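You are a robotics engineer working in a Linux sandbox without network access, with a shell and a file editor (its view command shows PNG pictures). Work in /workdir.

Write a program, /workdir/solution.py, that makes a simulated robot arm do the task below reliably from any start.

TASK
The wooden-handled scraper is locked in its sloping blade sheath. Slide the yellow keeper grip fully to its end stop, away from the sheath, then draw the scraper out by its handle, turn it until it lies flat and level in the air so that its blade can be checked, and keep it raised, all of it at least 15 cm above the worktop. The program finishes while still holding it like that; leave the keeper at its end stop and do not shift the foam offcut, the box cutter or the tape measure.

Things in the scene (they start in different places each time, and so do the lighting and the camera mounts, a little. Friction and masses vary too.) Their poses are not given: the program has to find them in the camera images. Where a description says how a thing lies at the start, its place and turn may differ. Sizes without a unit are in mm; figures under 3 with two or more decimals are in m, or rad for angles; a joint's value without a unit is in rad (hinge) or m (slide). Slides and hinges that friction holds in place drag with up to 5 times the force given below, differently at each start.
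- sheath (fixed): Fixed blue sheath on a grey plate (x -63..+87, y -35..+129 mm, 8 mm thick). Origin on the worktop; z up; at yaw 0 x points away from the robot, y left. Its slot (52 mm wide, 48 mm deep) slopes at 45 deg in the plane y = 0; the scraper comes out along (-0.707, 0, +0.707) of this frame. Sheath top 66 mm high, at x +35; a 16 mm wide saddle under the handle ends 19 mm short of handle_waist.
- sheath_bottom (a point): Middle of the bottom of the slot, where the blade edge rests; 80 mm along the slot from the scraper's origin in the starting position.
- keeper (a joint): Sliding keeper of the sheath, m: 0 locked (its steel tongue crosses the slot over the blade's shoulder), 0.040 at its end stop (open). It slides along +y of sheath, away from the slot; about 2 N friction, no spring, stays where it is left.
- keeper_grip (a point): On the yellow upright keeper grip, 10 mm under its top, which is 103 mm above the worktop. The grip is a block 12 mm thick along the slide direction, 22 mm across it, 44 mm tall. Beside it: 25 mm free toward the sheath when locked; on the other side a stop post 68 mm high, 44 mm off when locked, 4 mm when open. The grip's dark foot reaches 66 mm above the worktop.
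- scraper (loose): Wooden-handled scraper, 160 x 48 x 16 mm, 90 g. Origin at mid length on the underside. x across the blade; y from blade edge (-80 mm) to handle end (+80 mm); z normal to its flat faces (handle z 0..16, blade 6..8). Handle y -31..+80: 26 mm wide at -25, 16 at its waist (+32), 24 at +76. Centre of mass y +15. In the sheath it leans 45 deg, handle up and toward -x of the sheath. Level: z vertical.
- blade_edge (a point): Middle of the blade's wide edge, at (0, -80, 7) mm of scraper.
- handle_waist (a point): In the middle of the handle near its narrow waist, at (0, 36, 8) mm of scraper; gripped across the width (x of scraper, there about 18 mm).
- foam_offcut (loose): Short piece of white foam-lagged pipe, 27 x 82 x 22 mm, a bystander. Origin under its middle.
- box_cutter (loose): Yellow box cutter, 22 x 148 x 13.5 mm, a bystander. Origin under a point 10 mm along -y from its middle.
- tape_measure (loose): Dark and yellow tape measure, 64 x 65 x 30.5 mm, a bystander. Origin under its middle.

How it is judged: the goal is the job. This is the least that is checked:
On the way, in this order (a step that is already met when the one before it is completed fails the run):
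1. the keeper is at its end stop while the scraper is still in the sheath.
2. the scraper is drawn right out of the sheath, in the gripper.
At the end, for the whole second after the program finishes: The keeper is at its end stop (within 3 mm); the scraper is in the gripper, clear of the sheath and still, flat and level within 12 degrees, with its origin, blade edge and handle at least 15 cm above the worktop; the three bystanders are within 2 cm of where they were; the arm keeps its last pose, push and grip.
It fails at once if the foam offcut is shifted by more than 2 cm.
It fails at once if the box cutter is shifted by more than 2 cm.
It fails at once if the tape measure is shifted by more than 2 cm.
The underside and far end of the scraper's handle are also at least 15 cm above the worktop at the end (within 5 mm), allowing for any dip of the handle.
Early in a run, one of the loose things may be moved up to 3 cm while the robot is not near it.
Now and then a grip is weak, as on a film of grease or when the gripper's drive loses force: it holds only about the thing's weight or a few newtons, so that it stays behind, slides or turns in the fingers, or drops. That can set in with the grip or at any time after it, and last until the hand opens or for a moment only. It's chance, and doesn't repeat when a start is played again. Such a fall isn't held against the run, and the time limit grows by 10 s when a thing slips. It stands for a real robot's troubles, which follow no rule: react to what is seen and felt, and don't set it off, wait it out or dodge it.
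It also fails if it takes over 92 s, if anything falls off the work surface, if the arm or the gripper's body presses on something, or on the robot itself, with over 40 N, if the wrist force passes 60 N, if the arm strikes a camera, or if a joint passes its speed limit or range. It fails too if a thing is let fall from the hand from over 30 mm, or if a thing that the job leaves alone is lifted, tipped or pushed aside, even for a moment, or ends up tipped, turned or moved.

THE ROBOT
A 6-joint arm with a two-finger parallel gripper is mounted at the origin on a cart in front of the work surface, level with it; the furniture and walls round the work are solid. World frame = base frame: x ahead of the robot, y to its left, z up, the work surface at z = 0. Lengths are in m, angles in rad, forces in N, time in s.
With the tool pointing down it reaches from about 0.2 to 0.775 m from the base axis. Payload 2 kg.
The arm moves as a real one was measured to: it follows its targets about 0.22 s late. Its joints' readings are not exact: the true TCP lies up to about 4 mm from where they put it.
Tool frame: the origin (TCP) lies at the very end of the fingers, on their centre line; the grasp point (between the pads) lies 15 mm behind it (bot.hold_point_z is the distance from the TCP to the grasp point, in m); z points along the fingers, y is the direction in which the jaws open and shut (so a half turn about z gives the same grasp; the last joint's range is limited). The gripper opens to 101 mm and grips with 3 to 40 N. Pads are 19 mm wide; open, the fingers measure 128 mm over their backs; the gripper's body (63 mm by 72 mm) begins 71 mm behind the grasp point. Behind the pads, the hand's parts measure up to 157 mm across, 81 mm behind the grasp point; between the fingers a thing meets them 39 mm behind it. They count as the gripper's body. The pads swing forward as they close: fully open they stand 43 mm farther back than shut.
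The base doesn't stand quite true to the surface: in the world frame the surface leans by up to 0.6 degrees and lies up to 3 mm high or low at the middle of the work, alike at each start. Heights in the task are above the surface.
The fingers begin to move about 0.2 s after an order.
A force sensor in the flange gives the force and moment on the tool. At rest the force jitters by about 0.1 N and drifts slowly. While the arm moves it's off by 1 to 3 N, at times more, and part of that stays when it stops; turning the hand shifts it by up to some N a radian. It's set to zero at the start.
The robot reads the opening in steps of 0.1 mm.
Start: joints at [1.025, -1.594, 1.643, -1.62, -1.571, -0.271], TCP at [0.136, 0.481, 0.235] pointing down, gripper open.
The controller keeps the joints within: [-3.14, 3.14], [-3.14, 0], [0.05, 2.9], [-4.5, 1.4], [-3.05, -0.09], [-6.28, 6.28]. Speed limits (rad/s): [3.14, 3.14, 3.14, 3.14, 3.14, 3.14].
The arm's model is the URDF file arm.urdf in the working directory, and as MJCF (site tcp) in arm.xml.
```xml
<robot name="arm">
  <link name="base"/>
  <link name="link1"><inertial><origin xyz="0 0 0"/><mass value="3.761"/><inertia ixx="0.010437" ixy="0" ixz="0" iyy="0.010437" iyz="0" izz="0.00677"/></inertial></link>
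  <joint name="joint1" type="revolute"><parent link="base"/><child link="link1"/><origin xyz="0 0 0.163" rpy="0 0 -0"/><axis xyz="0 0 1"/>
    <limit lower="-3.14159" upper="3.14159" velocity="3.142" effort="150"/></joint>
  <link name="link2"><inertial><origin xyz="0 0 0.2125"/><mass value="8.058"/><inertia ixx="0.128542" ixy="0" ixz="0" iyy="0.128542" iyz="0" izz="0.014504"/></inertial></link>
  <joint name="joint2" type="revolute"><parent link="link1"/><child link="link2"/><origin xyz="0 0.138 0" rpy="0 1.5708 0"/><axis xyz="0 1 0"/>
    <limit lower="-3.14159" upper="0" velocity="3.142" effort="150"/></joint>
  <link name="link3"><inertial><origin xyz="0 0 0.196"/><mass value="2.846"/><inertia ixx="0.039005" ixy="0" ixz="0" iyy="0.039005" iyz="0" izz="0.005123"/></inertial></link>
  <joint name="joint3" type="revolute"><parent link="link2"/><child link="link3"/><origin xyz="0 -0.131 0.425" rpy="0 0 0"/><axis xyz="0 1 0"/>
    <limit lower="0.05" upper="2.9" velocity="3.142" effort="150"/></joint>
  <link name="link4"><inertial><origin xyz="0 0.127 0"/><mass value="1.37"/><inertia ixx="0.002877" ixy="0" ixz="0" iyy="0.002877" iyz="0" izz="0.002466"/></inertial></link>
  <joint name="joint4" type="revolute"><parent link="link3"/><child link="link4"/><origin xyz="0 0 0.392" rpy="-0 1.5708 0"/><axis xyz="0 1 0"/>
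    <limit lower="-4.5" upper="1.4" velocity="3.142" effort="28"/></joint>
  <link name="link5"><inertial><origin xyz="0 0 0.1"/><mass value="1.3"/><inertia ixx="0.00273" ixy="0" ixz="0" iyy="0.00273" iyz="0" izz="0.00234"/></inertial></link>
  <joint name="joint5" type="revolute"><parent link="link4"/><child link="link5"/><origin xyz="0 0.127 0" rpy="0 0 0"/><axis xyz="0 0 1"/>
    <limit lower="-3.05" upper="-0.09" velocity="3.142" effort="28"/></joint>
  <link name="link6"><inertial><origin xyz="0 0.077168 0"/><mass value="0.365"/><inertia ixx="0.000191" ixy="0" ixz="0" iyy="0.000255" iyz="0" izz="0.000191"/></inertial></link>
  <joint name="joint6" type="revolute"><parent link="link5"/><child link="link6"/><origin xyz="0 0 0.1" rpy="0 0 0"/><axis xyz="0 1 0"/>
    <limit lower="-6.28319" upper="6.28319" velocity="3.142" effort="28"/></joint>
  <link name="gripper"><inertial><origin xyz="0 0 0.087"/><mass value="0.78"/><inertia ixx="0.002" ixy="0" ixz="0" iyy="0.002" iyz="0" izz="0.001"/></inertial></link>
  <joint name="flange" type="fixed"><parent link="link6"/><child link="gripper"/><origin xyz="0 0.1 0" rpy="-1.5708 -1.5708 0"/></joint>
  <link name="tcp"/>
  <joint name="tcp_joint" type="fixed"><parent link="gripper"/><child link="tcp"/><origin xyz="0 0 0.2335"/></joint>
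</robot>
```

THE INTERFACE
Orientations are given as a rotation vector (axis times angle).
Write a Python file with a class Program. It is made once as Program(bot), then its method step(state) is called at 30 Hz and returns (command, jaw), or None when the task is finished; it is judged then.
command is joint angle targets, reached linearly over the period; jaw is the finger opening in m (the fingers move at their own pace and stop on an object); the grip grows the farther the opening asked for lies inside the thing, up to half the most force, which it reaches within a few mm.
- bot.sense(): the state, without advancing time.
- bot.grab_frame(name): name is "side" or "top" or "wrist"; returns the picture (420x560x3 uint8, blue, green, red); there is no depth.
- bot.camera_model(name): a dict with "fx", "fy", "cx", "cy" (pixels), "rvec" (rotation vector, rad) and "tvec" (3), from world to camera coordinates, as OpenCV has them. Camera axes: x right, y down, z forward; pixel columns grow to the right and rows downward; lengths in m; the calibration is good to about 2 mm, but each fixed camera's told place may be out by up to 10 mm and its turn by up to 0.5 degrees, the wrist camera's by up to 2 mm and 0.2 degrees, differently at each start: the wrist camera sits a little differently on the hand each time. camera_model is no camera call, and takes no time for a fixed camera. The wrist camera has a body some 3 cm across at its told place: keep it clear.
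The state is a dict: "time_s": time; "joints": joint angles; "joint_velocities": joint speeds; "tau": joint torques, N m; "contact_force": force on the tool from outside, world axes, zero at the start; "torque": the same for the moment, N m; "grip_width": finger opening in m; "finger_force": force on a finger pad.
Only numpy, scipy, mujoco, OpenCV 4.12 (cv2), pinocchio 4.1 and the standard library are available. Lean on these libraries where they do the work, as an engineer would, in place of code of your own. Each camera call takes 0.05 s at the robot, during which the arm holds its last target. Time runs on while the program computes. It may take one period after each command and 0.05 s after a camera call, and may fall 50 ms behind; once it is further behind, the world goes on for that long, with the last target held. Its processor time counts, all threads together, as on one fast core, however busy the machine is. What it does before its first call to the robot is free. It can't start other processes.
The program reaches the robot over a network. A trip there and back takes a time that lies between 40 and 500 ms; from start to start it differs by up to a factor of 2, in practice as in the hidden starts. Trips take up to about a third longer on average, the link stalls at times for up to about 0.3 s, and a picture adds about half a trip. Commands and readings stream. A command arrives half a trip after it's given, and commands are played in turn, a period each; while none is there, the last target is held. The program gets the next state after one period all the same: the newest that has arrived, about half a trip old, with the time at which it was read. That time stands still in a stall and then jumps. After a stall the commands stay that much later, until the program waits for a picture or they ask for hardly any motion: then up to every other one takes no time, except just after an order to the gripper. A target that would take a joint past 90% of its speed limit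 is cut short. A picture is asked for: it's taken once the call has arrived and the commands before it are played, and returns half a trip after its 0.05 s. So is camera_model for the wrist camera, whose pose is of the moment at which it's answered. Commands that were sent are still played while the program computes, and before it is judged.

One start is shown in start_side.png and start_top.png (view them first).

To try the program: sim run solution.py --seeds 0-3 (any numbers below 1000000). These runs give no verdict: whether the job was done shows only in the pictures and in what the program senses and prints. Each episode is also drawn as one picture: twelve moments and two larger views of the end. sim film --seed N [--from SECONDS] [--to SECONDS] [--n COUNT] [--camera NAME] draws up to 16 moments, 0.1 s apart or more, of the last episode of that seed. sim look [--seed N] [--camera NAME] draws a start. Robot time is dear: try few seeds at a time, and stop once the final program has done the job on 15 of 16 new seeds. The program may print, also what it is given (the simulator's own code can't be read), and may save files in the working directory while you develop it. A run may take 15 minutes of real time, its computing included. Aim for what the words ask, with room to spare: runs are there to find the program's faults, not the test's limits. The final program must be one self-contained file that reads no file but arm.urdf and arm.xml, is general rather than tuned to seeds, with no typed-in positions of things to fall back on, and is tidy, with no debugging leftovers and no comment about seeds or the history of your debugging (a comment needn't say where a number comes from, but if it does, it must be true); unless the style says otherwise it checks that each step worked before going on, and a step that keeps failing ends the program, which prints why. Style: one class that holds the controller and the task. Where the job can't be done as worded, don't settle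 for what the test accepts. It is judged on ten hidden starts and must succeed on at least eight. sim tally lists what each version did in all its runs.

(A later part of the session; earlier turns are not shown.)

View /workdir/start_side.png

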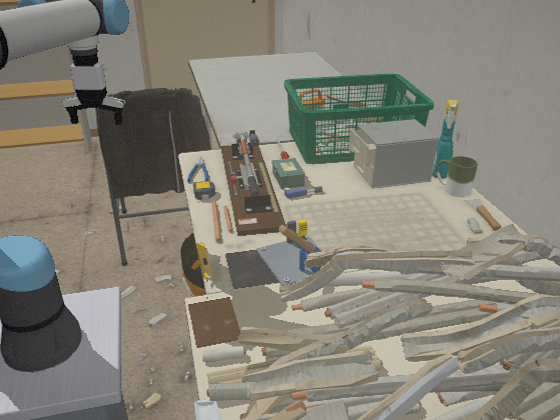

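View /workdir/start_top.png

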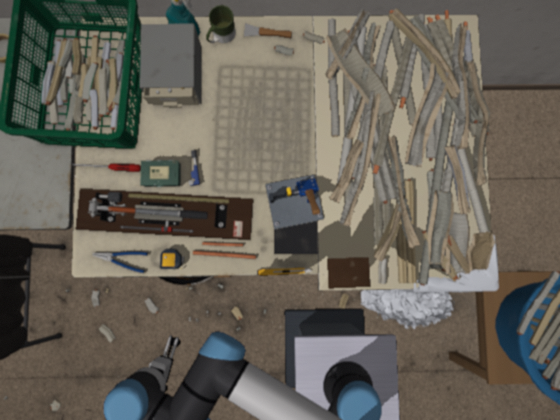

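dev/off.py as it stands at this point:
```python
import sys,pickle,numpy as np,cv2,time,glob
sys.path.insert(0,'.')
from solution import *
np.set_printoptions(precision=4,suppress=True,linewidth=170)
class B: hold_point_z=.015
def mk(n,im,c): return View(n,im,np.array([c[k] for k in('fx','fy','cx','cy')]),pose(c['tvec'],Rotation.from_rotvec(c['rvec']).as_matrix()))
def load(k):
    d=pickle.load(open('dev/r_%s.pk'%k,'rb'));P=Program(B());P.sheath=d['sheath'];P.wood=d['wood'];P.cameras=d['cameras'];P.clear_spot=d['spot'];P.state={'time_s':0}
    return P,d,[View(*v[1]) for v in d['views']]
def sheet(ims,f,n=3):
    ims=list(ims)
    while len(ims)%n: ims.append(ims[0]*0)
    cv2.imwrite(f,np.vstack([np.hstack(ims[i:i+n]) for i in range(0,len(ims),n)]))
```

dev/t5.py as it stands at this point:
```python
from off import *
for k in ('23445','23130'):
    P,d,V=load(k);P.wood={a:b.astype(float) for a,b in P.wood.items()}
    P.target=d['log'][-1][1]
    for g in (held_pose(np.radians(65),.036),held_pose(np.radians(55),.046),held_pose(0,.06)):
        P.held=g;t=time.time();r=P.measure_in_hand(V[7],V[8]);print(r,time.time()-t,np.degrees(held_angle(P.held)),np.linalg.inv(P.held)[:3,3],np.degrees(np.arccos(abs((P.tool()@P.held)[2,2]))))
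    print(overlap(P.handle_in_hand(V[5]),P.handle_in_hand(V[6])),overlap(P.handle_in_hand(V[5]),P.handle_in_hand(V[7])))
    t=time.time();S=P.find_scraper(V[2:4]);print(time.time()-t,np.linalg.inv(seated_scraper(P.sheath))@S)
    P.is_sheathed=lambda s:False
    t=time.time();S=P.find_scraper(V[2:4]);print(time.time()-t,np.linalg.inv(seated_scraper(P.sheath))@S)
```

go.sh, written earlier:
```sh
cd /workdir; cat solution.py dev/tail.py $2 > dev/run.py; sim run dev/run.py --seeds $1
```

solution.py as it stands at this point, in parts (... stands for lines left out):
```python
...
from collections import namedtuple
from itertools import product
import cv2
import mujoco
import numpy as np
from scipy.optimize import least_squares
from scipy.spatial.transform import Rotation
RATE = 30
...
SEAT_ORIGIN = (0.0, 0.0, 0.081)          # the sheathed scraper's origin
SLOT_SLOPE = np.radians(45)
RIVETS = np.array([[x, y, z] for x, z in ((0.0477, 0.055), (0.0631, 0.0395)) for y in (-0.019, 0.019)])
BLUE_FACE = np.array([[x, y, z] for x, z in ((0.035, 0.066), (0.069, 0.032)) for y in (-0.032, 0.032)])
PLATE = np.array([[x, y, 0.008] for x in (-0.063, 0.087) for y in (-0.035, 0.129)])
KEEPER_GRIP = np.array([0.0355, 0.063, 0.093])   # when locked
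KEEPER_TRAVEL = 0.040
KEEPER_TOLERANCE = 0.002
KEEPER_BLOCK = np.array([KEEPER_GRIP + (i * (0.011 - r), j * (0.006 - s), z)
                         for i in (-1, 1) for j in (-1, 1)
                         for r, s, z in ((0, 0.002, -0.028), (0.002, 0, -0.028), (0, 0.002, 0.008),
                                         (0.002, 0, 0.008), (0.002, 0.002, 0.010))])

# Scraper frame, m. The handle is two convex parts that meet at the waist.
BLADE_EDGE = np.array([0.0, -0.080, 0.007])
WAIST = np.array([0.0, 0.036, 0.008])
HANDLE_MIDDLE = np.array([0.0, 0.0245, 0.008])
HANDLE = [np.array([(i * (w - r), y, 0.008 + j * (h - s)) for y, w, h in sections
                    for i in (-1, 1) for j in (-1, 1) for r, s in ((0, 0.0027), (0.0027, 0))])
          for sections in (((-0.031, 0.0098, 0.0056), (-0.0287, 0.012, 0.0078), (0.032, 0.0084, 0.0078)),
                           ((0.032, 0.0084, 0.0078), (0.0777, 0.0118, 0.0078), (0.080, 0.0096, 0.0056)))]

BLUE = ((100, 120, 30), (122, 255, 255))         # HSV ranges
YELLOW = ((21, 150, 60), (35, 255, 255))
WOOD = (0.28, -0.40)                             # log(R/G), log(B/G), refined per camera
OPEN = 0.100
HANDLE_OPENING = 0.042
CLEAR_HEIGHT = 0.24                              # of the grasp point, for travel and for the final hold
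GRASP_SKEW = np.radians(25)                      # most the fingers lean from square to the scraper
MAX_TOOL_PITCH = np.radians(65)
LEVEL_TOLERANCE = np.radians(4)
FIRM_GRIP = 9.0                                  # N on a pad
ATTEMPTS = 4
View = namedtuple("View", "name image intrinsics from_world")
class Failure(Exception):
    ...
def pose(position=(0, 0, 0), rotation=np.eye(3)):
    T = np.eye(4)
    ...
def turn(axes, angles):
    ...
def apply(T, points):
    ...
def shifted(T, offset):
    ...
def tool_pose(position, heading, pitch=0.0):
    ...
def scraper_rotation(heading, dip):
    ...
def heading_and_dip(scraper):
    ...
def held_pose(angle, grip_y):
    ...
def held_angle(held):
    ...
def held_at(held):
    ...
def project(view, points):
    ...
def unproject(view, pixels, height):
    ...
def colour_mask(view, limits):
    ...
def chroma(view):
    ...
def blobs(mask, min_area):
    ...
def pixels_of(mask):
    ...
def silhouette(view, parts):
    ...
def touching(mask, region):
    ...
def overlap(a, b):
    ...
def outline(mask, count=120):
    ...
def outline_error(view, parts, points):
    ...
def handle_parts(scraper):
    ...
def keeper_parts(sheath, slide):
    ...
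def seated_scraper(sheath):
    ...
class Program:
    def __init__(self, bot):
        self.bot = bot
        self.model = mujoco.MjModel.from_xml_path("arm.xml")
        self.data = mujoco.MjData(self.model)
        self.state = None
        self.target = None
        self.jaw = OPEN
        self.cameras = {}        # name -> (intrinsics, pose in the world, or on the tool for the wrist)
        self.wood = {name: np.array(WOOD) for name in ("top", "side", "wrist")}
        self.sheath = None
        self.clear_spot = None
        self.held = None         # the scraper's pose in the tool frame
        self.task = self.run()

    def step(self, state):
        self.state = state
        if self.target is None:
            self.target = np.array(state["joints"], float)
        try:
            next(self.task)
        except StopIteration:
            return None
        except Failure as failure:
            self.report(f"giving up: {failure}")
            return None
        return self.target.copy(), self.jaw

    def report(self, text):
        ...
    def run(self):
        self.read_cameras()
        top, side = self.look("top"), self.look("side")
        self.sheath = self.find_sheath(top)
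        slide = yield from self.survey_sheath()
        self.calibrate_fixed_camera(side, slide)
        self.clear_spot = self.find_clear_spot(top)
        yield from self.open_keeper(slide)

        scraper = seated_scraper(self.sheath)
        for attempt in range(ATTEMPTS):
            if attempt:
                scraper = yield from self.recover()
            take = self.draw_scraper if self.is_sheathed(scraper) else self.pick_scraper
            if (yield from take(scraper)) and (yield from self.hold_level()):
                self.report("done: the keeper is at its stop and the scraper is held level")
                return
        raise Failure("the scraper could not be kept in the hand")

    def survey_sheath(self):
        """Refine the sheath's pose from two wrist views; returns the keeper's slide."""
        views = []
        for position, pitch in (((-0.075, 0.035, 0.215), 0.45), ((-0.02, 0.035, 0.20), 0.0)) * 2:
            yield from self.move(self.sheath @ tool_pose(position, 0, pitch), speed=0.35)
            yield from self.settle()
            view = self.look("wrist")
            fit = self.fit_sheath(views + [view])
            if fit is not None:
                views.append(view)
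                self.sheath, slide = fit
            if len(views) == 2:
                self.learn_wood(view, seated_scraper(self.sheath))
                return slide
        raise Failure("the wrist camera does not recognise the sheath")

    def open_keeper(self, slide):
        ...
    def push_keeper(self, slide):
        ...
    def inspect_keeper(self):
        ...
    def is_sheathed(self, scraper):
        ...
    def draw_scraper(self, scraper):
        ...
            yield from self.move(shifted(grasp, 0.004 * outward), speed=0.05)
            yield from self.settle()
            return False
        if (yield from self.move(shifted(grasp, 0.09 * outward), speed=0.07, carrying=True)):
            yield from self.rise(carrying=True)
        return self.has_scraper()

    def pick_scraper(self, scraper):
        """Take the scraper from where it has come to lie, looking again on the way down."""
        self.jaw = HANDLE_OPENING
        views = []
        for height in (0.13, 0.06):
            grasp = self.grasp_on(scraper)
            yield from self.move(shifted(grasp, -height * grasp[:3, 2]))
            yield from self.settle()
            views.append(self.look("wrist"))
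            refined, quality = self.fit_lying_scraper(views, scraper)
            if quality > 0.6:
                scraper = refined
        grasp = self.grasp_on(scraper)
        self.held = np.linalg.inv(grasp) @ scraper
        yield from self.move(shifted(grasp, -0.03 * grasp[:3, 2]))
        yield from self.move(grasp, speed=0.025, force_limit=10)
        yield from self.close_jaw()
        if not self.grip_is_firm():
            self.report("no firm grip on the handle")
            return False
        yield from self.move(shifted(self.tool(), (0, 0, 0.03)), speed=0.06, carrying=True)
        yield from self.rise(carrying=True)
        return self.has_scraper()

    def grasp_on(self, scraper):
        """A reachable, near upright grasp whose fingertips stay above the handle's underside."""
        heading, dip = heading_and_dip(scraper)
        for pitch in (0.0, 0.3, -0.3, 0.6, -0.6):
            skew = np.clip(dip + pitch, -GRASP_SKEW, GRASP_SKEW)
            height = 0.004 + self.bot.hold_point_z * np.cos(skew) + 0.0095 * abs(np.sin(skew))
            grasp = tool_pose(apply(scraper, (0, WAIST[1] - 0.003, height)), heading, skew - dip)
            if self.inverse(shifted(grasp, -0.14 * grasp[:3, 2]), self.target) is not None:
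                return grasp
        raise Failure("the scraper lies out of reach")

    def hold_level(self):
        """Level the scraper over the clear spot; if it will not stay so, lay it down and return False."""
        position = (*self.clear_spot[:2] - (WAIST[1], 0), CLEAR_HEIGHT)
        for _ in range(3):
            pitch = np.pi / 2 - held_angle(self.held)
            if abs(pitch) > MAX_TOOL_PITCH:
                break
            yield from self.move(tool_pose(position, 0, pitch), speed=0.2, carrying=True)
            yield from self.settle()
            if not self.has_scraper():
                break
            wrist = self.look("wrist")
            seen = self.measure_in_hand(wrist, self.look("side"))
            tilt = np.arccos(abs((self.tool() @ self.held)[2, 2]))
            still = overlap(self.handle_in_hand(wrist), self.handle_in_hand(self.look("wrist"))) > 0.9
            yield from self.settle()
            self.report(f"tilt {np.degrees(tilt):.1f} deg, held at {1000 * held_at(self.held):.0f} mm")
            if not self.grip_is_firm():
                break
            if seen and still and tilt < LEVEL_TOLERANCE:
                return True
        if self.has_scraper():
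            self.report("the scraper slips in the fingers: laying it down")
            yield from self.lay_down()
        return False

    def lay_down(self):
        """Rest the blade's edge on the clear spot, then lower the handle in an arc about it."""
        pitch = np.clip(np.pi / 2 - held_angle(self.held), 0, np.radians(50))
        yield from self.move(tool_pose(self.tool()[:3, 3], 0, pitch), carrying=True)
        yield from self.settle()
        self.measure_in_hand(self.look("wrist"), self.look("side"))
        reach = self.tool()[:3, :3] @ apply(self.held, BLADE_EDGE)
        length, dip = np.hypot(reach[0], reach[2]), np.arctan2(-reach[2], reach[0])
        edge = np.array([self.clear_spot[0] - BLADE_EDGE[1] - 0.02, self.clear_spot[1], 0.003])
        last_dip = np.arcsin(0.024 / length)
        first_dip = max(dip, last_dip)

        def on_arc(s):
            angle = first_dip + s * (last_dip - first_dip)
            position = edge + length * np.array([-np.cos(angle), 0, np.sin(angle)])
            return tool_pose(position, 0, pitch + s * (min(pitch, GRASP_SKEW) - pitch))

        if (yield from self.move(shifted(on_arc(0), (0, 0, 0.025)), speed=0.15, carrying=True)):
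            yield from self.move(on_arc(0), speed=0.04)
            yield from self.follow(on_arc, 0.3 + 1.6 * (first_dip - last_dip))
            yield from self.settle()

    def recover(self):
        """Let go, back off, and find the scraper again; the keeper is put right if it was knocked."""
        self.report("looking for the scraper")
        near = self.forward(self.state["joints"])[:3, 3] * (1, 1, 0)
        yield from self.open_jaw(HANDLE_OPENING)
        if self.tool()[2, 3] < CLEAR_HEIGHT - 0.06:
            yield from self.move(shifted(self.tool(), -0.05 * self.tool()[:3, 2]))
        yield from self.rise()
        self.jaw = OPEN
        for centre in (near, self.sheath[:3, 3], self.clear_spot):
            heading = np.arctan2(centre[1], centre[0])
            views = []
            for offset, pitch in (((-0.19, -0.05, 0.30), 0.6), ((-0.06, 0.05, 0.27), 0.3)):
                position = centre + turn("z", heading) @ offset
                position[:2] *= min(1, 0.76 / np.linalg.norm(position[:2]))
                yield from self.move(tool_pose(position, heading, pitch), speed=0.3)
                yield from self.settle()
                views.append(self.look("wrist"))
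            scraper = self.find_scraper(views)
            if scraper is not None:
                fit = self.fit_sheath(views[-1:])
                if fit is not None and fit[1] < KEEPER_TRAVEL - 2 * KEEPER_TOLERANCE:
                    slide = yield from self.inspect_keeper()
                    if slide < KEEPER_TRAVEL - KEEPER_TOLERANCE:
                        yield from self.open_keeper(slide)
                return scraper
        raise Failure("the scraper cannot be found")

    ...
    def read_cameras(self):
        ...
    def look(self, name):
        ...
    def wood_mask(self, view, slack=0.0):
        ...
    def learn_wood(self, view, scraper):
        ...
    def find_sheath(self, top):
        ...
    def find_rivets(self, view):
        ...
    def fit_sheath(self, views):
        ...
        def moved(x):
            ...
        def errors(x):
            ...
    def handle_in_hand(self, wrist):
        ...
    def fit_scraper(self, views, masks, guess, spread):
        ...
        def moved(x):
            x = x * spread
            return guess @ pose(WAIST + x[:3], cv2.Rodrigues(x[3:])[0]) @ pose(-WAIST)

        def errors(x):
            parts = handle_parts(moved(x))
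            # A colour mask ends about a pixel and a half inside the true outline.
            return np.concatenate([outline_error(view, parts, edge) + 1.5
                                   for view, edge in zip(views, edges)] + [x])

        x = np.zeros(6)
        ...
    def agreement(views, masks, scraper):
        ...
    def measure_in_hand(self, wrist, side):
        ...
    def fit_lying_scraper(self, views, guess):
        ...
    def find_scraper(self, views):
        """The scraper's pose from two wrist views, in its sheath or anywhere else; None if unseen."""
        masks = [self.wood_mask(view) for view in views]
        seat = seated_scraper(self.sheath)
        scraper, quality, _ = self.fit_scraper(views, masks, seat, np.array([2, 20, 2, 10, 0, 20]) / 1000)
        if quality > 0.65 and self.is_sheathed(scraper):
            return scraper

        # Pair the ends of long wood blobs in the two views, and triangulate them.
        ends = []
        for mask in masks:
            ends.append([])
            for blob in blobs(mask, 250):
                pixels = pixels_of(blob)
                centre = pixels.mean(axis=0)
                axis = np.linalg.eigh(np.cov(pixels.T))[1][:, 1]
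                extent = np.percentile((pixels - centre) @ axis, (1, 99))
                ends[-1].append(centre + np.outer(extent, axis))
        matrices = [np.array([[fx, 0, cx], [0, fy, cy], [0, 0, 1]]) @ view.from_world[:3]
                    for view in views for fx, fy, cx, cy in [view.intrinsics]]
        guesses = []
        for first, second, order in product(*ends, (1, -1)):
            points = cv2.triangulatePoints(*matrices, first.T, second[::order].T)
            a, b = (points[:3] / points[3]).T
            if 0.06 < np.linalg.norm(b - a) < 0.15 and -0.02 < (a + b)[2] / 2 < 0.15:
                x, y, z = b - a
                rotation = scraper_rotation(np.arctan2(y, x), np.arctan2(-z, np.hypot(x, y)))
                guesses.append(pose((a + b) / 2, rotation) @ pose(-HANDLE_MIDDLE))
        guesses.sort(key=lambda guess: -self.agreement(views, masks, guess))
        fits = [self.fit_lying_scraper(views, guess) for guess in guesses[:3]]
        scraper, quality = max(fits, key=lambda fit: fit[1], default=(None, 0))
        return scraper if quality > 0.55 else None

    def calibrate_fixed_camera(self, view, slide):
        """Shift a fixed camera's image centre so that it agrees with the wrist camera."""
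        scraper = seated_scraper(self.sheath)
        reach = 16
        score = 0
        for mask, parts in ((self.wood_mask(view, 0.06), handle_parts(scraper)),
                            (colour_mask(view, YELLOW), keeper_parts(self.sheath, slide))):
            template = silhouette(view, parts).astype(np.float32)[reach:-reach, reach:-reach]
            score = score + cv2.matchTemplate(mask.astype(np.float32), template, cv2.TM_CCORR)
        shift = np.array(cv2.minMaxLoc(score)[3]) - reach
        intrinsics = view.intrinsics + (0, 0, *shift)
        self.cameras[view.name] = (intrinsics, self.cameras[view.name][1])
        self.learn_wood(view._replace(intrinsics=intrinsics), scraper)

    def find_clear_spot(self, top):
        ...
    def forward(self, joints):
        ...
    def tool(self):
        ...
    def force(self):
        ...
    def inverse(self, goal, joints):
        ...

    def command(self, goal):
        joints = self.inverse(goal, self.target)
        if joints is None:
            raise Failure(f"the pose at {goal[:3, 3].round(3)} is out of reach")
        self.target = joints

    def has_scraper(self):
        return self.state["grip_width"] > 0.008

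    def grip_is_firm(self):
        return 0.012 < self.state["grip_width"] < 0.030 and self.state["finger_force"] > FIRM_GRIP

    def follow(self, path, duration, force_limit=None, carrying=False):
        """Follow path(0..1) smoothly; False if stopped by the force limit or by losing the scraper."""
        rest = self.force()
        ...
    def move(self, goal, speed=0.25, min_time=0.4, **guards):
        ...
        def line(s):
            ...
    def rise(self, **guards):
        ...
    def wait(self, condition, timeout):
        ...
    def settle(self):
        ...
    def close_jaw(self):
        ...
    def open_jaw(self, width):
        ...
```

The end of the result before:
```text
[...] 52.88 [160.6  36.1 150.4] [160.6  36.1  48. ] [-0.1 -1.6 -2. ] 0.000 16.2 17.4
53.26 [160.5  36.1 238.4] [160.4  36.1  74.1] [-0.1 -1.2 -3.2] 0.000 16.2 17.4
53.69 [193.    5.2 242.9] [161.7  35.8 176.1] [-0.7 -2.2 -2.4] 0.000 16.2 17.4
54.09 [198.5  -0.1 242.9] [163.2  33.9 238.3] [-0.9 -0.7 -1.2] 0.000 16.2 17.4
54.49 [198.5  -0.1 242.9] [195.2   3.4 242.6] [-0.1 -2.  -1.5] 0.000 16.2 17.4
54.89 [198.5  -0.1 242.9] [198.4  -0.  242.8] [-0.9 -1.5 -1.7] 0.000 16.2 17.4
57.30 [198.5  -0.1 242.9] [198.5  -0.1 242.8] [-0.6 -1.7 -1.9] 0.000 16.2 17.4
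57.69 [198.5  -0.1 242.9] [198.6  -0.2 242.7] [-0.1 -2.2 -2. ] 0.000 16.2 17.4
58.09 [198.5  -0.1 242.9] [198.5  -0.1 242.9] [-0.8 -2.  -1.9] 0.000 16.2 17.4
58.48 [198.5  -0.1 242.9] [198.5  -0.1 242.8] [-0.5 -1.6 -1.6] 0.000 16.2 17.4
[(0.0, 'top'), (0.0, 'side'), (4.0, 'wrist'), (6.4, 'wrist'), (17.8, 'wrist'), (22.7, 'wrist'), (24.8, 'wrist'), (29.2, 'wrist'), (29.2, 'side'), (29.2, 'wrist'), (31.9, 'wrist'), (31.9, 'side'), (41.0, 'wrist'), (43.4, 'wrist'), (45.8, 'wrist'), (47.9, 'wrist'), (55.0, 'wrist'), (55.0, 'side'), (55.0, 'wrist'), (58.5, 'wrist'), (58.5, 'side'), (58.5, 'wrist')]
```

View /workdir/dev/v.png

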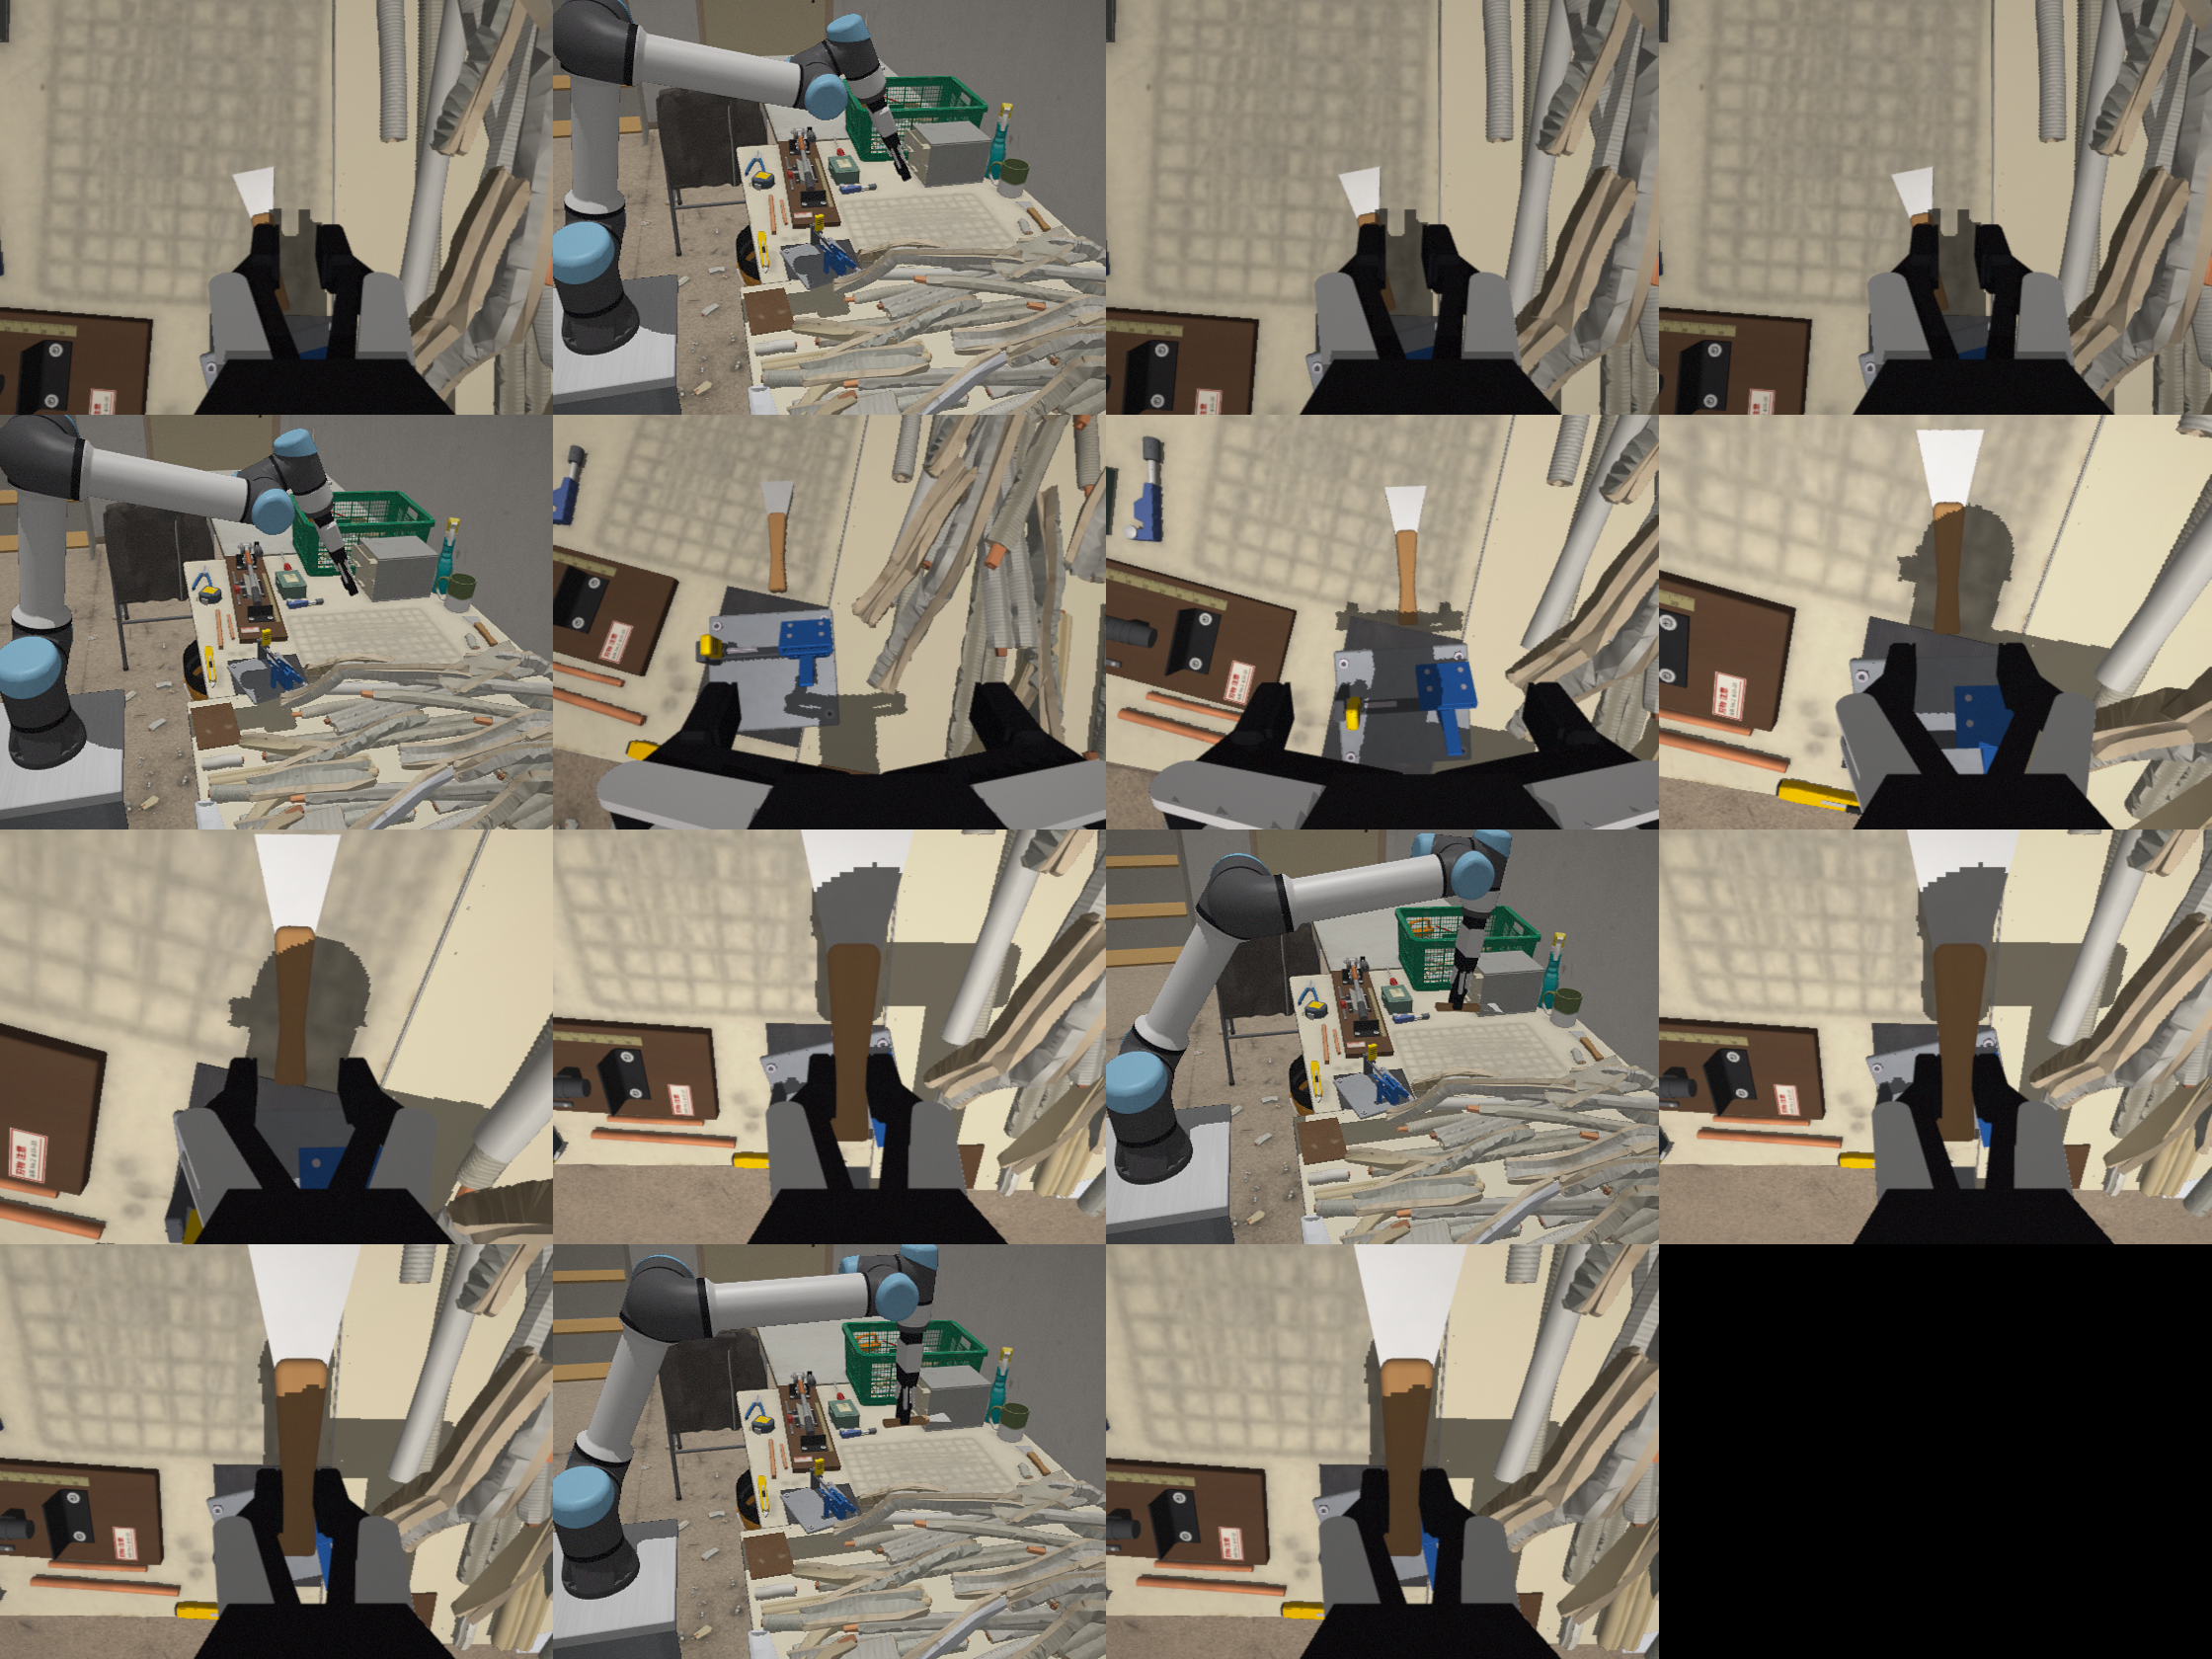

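```bash
cd /workdir; cat > dev/t6.py <<'E'
from off import *
P,d,V=load('22451');print(P.sheath[:3,3])
def show(S,*a): print(apply(S,(0,.033,0)),np.degrees(heading_and_dip(S)),np.degrees(np.arcsin(S[2,0])),*a)
S=P.find_scraper(V[12:14]);show(S)
for idx in ([12,13],[14],[15],[14,15],[12,13,14],[12,13,14,15]):
    T,q=P.fit_lying_scraper([V[i] for i in idx],S);show(T,q,idx)
ims=[]
for v in V[12:16]:
    c=project(v,apply(T,HANDLE_MIDDLE));Z=3
    M=np.array([[Z,0,240-Z*c[0]],[0,Z,300-Z*c[1]]]);im=cv2.warpAffine(v.image,M,(480,600),flags=cv2.INTER_CUBIC)
    for p in handle_parts(T): cv2.polylines(im,[cv2.convexHull((project(v,p)*Z+M[:,2]).round().astype(np.int32))],True,(0,255,0))
    for u in outline(P.wood_mask(v),9999): cv2.circle(im,(u*Z+M[:,2]).round().astype(int),0,(0,0,255))
    ims.append(im)
sheet(ims,'dev/v.png',4)
P.target=d['log'][-1][1];P.held=held_pose(1.57,.033);print(P.measure_in_hand(V[-3],V[-2]),np.linalg.inv(P.held)[:3,3],np.degrees(held_angle(P.held)))
E
python dev/t6.py
```

View /workdir/dev/v.png

```text
[ 0.4979  0.0836 -0.0029]
[ 0.6453  0.158  -0.    ] [12.8146  0.7096] -0.002927344405792117
[0.6453 0.158  0.    ] [12.8147  0.712 ] -0.002925853386900333 0.8415482954545455 [12, 13]
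[0.6469 0.1588 0.0061] [13.2061 -7.5708] -0.026190211120316817 0.8654375343973583 [14]
[0.6466 0.1589 0.0052] [13.2583 -5.9954] -0.023294058706503067 0.8867403314917127 [15]
[0.6466 0.1588 0.0051] [13.2189 -6.2922] -0.02251612405161187 0.8741308053725473 [14, 15]
[0.6453 0.1581 0.0003] [12.8676 -1.8205] -0.003439991715645385 0.8521090716289713 [12, 13, 14]
[0.6455 0.1583 0.0014] [13.01   -3.2044] -0.007173922294356395 0.8625777511184043 [12, 13, 14, 15]
True [0.0007 0.0324 0.0274] 89.42088595860038
```

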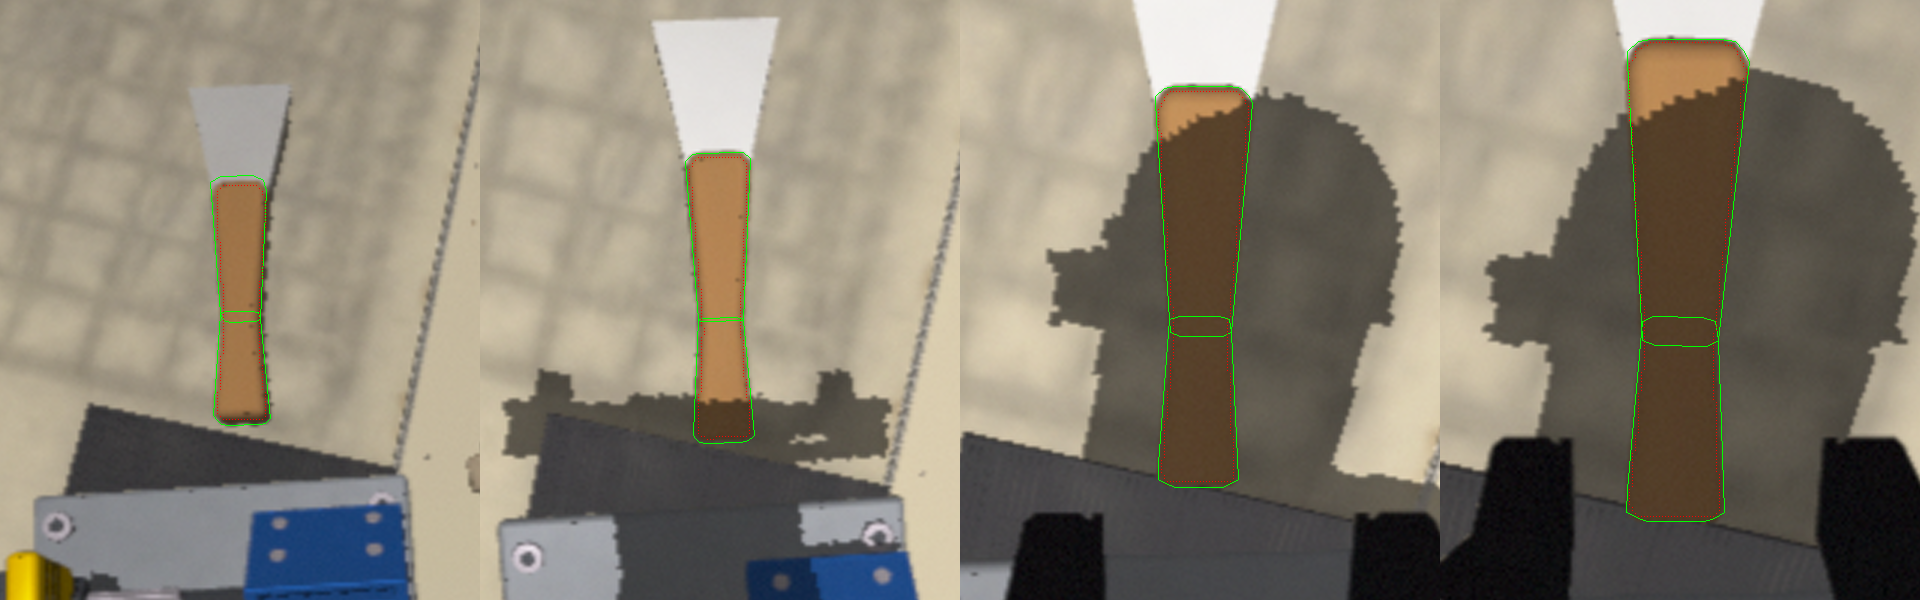

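```bash
cd /workdir; python - <<'E'
s=open('solution.py').read()
def rep(a,b,c=1):
    global s
    assert a in s,a
    s=s.replace(a,b)
rep("""            x = x * spread
""","""            x = x[:6] * spread
""")
rep("""            # A colour mask ends about a pixel and a half inside the true outline.
            return np.concatenate([outline_error(view, parts, edge) + 1.5
                                   for view, edge in zip(views, edges)] + [x])

        x = np.zeros(6)""","""            # A colour mask ends a pixel or so inside the true outline, depending on the background.
            return np.concatenate([outline_error(view, parts, edge) + 1.2 + 0.4 * inset
                                   for view, edge, inset in zip(views, edges, x[6:])] + [x])

        x = np.zeros(6 + len(views))""")
open('solution.py','w').write(s)
E
python dev/t6.py; python dev/t5.py | grep True
```

```text
[ 0.4979  0.0836 -0.0029]
[ 0.6453  0.158  -0.0005] [12.8345  1.7649] -0.001584126090898663
[ 0.6453  0.158  -0.0005] [12.8346  1.7688] -0.001580691643811228 0.8463560334528076 [12, 13]
[0.6472 0.1589 0.0071] [13.2164 -7.9619] -0.022091490856423694 0.8578832515002728 [14]
[0.6474 0.1592 0.0077] [13.3271 -7.2034] -0.024831475835872818 0.8703904555314533 [15]
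[0.6467 0.1588 0.0055] [13.228  -6.4722] -0.017675313791551146 0.8726391852016321 [14, 15]
[ 0.645  0.158 -0.001] [12.8775 -1.5057] -0.0014870499170694517 0.857118723660017 [12, 13, 14]
[ 0.645   0.1581 -0.0005] [12.9694 -2.3115] -0.0022272005385572573 0.8701673189300395 [12, 13, 14, 15]
True [0.0003 0.0318 0.028 ] 89.97179647728622
True 0.055104970932006836 64.51518356990775 [0.0007 0.0322 0.0058] 0.27467259081481643
True 0.053824663162231445 64.50401612122931 [0.0007 0.0322 0.0058] 0.28604779558349025
True 0.048598527908325195 64.51787577527935 [0.0007 0.0322 0.0058] 0.2814505154841088
True 0.05683445930480957 63.68348297626683 [-0.001   0.0326  0.0073] 1.106345253591832
True 0.05198359489440918 63.67284407168082 [-0.001   0.0326  0.0073] 1.1178085411870733
True 0.06322669982910156 63.80383847198229 [-0.001   0.0326  0.0072] 1.0200808665771013
```

```bash
cd /workdir; python - <<'E'
s=open('solution.py').read()
def rep(a,b,c=1):
    global s
    assert a in s,a
    s=s.replace(a,b)
def between(a,b,new):
    global s
    i=s.index(a);j=s.index(b,i);s=s[:i]+new+s[j:]
rep("WAIST = np.array([0.0, 0.036, 0.008])","WAIST = np.array([0.0, 0.033, 0.008])")
rep("""
# Scraper frame, m.""","""FIXTURE_BOXES = (((0.022, -0.032, 0.01), (0.052, 0.032, 0.066)),     # upper sheath
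                 ((0.052, -0.032, 0.01), (0.072, 0.032, 0.045)),     # lower sheath
                 ((-0.014, -0.008, 0.01), (0.022, 0.008, 0.088)),    # saddle
                 ((0.022, 0.032, 0.01), (0.048, 0.097, 0.050)),      # keeper's rail
                 ((0.022, 0.097, 0.01), (0.048, 0.125, 0.103)))      # open keeper and stop post

# Tool frame, m: room for the fingers, the hand and the camera on their way to a grasp.
HAND_BOXES = (((-0.013, -0.038, -0.30), (0.013, 0.038, 0.017)),
              ((-0.020, -0.058, -0.30), (0.020, 0.058, -0.020)),
              ((-0.040, -0.080, -0.30), (0.040, 0.080, -0.065)),
              ((0.040, -0.035, -0.30), (0.120, 0.015, -0.130)))

# Scraper frame, m.""")
between("        scraper = seated_scraper(self.sheath)\n        for attempt","    def survey_sheath",'''        scraper, views = seated_scraper(self.sheath), []
        for attempt in range(ATTEMPTS):
            if attempt:
                scraper, views = yield from self.recover()
            if self.is_sheathed(scraper):
                raised = yield from self.draw_scraper(scraper)
            else:
                raised = yield from self.pick_scraper(scraper, views)
            if raised and (yield from self.hold_level()):
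                self.report("done: the keeper is at its stop and the scraper is held level")
                return
        raise Failure("the scraper could not be kept in the hand")

''')
between("    def pick_scraper","        grasp = self.grasp_on(scraper)\n        self.held",'''    def pick_scraper(self, scraper, views):
        """Take the scraper from where it has come to lie, looking again on the way down."""
        self.jaw = HANDLE_OPENING
        grasp = self.grasp_on(scraper)
        yield from self.move(shifted(grasp, -0.13 * grasp[:3, 2]))
        yield from self.settle()
        refined, quality = self.fit_lying_scraper(views + [self.look("wrist")], scraper)
        if quality > 0.55:
            scraper = refined
''')
rep("""        yield from self.move(shifted(grasp, -0.03 * grasp[:3, 2]))
        yield from self.move(grasp, speed=0.025, force_limit=10)
""","""        yield from self.move(shifted(grasp, -0.11 * grasp[:3, 2]))
        yield from self.move(shifted(grasp, -0.018 * grasp[:3, 2]), speed=0.09)
        yield from self.move(grasp, speed=0.01, force_limit=8)
""")
between("    def grasp_on","    def hold_level",'''    def grasp_on(self, scraper):
        """A reachable grasp, clear of the fixture, whose fingertips stay above the handle's underside."""
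        heading, dip = heading_and_dip(scraper)
        fixture = apply(self.sheath, [point for box in FIXTURE_BOXES
                                      for point in product(*np.linspace(*box, 7).T)])
        options = []
        for along, pitch in product((0, 0.018, -0.018, 0.032, -0.036), (0.0, 0.3, -0.3, 0.6, -0.6)):
            skew = np.clip(dip + pitch, -GRASP_SKEW, GRASP_SKEW)
            height = 0.003 + self.bot.hold_point_z * np.cos(skew) + 0.0095 * abs(np.sin(skew))
            grasp = tool_pose(apply(scraper, (0, WAIST[1] + along, height)), heading, skew - dip)
            points = apply(np.linalg.inv(grasp), fixture)
            hits = sum(np.all((points > low) & (points < high), axis=1).sum() for low, high in HAND_BOXES)
            options.append((hits, grasp))
        for _, grasp in sorted(options, key=lambda option: option[0]):
            if self.inverse(shifted(grasp, -0.14 * grasp[:3, 2]), self.target) is not None:
                return grasp
        raise Failure("the scraper lies out of reach")

''')
between("    def hold_level","    def recover",'''    def hold_level(self):
        """Level the scraper over the clear spot; if it will not stay so, lay it down and return False."""
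        position = (*self.clear_spot[:2] - (WAIST[1], 0), CLEAR_HEIGHT)
        for _ in range(3):
            pitch = np.pi / 2 - held_angle(self.held)
            if abs(pitch) > MAX_TOOL_PITCH:
                break
            yield from self.move(tool_pose(position, 0, pitch), speed=0.2, carrying=True)
            yield from self.settle()
            if not self.has_scraper():
                return False
            wrist = self.look("wrist")
            if not self.measure_in_hand(wrist, self.look("side")):
                self.report("the scraper is not seen in the hand")
                continue
            tilt = np.arccos(abs((self.tool() @ self.held)[2, 2]))
            self.report(f"tilt {np.degrees(tilt):.1f} deg, held at {1000 * held_at(self.held):.0f} mm")
            steady = tilt < LEVEL_TOLERANCE and overlap(
                self.handle_in_hand(wrist), self.handle_in_hand(self.look("wrist"))) > 0.9
            yield from self.settle()
            if not self.grip_is_firm():
                break
            if steady:
                return True
        yield from self.lay_down()
        return False

    def lay_down(self):
        """Rest the blade's edge on the clear spot, then lower the handle in an arc about it."""
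        pitch = np.clip(np.pi / 2 - held_angle(self.held), 0, np.radians(50))
        yield from self.move(tool_pose(self.tool()[:3, 3], 0, pitch), carrying=True)
        yield from self.settle()
        if not self.has_scraper():
            return
        if not self.measure_in_hand(self.look("wrist"), self.look("side")) and self.state["finger_force"] < 0.05:
            return
        self.report("the scraper slips in the fingers: laying it down")
        reach = self.tool()[:3, :3] @ apply(self.held, BLADE_EDGE)
        length, dip = np.hypot(reach[0], reach[2]), np.arctan2(-reach[2], reach[0])
        edge = self.clear_spot + (0.06, 0, self.sheath[2, 3] + 0.003)
        last_dip = np.arcsin(0.023 / length)
        first_dip = max(dip, last_dip)

        def on_arc(s):
            angle = first_dip + s * (last_dip - first_dip)
            position = edge + length * np.array([-np.cos(angle), 0, np.sin(angle)])
            return tool_pose(position, 0, pitch + s * (min(pitch, GRASP_SKEW) - pitch))

        if (yield from self.move(shifted(on_arc(0), (0, 0, 0.02)), speed=0.12, carrying=True)):
            if (yield from self.move(on_arc(0), speed=0.025, carrying=True)):
                yield from self.follow(on_arc, 0.3 + 1.6 * (first_dip - last_dip), carrying=True)
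            yield from self.settle()

''')
rep("                return scraper\n        raise Failure(\"the scraper cannot","                return scraper, views\n        raise Failure(\"the scraper cannot")
rep('''        """Let go, back off, and find the scraper again; the keeper is put right if it was knocked."""''','''        """Let go, find the scraper again and check the keeper. Returns its pose and the views of it."""''')
rep("""    def has_scraper(self):
        return self.state["grip_width"] > 0.008
""","""    def has_scraper(self):
        \"\"\"The jaws are held apart and a pad has been touching something within the last half second.\"\"\"
        return self.state["grip_width"] > 0.008 and self.state["time_s"] - self.touched_at < 0.5
""")
rep("""        self.state = state
""","""        self.state = state
        if state["finger_force"] > 0.05:
            self.touched_at = state["time_s"]
""")
rep("        self.jaw = OPEN\n        self.cameras","        self.jaw = OPEN\n        self.touched_at = -np.inf\n        self.cameras")
open('solution.py','w').write(s)
E
(cat dev/inj.py; echo "FAULTS={23901:(3.0,99,.0002),22451:(3.0,99,.0005),23224:(3.0,99,.0008),23009:(2.2,99,.004)}") > dev/i.py; bash dev/go.sh 2-5 dev/i.py
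```

```text
seed 2: ran (75.09 s, 0.46 s of it while the program computed)
  peaks (forces smoothed over 0.04 s; joint_speed as a share of its limit): {'wrist_N': 19.08, 'joint_speed': 0.78}
  printed:
     18.5 s  keeper at 39.7 mm
    fault (3.0, 99, 0.0002)
     29.9 s  tilt 1.3 deg, held at 33 mm
     33.4 s  the scraper slips in the fingers: laying it down
     38.5 s  looking for the scraper
     54.0 s  looking for the scraper
     71.2 s  tilt 0.4 deg, held at 32 mm
     73.4 s  done: the keeper is at its stop and the scraper is held level
    log 23901 sheath [ 0.598   0.1174 -0.0026] -0.071 spot [0.805 0.144 0.   ]
seed 3: ran (58.9 s, 0.29 s of it while the program computed)
  peaks (forces smoothed over 0.04 s; joint_speed as a share of its limit): {'wrist_N': 19.49, 'joint_speed': 0.51}
  printed:
     17.9 s  keeper at 39.2 mm
    fault (3.0, 99, 0.0005)
     29.4 s  tilt 9.3 deg, held at 33 mm
     32.4 s  the scraper slips in the fingers: laying it down
     37.6 s  looking for the scraper
     55.0 s  tilt 1.8 deg, held at 32 mm
     57.1 s  done: the keeper is at its stop and the scraper is held level
    log 22451 sheath [ 0.4979  0.0836 -0.0029] 0.25 spot [0.726 0.133 0.   ]
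seed 4: ran (44.64 s, 0.14 s of it while the program computed)
  peaks (forces smoothed over 0.04 s; joint_speed as a share of its limit): {'wrist_N': 18.51, 'joint_speed': 0.59}
  printed:
     16.6 s  keeper at 40.0 mm
    fault (3.0, 99, 0.0008)
     22.8 s  the scraper does not follow the hand
     24.5 s  looking for the scraper
     41.5 s  tilt 0.3 deg, held at 34 mm
     43.0 s  done: the keeper is at its stop and the scraper is held level
    log 23224 sheath [ 0.6075  0.1066 -0.0024] 0.022 spot [0.741 0.348 0.   ]
seed 5: ran (41.67 s, 0.28 s of it while the program computed)
  peaks (forces smoothed over 0.04 s; joint_speed as a share of its limit): {'wrist_N': 13.72, 'joint_speed': 0.79}
  printed:
     15.7 s  keeper at 40.0 mm
    fault (2.2, 99, 0.004)
     25.1 s  looking for the scraper
     40.1 s  giving up: the pose at [0.677 0.143 0.24 ] is out of reach
    log 23009 sheath [ 0.5122  0.0914 -0.0019] 0.028 spot [0.728 0.147 0.   ]
seed 2 drawn, picture: /workdir/pics/film_22_2.png
seed 3 drawn, picture: /workdir/pics/film_22_3.png
seed 4 drawn, picture: /workdir/pics/film_22_4.png
seed 5 drawn, picture: /workdir/pics/film_22_5.png
4 run
```

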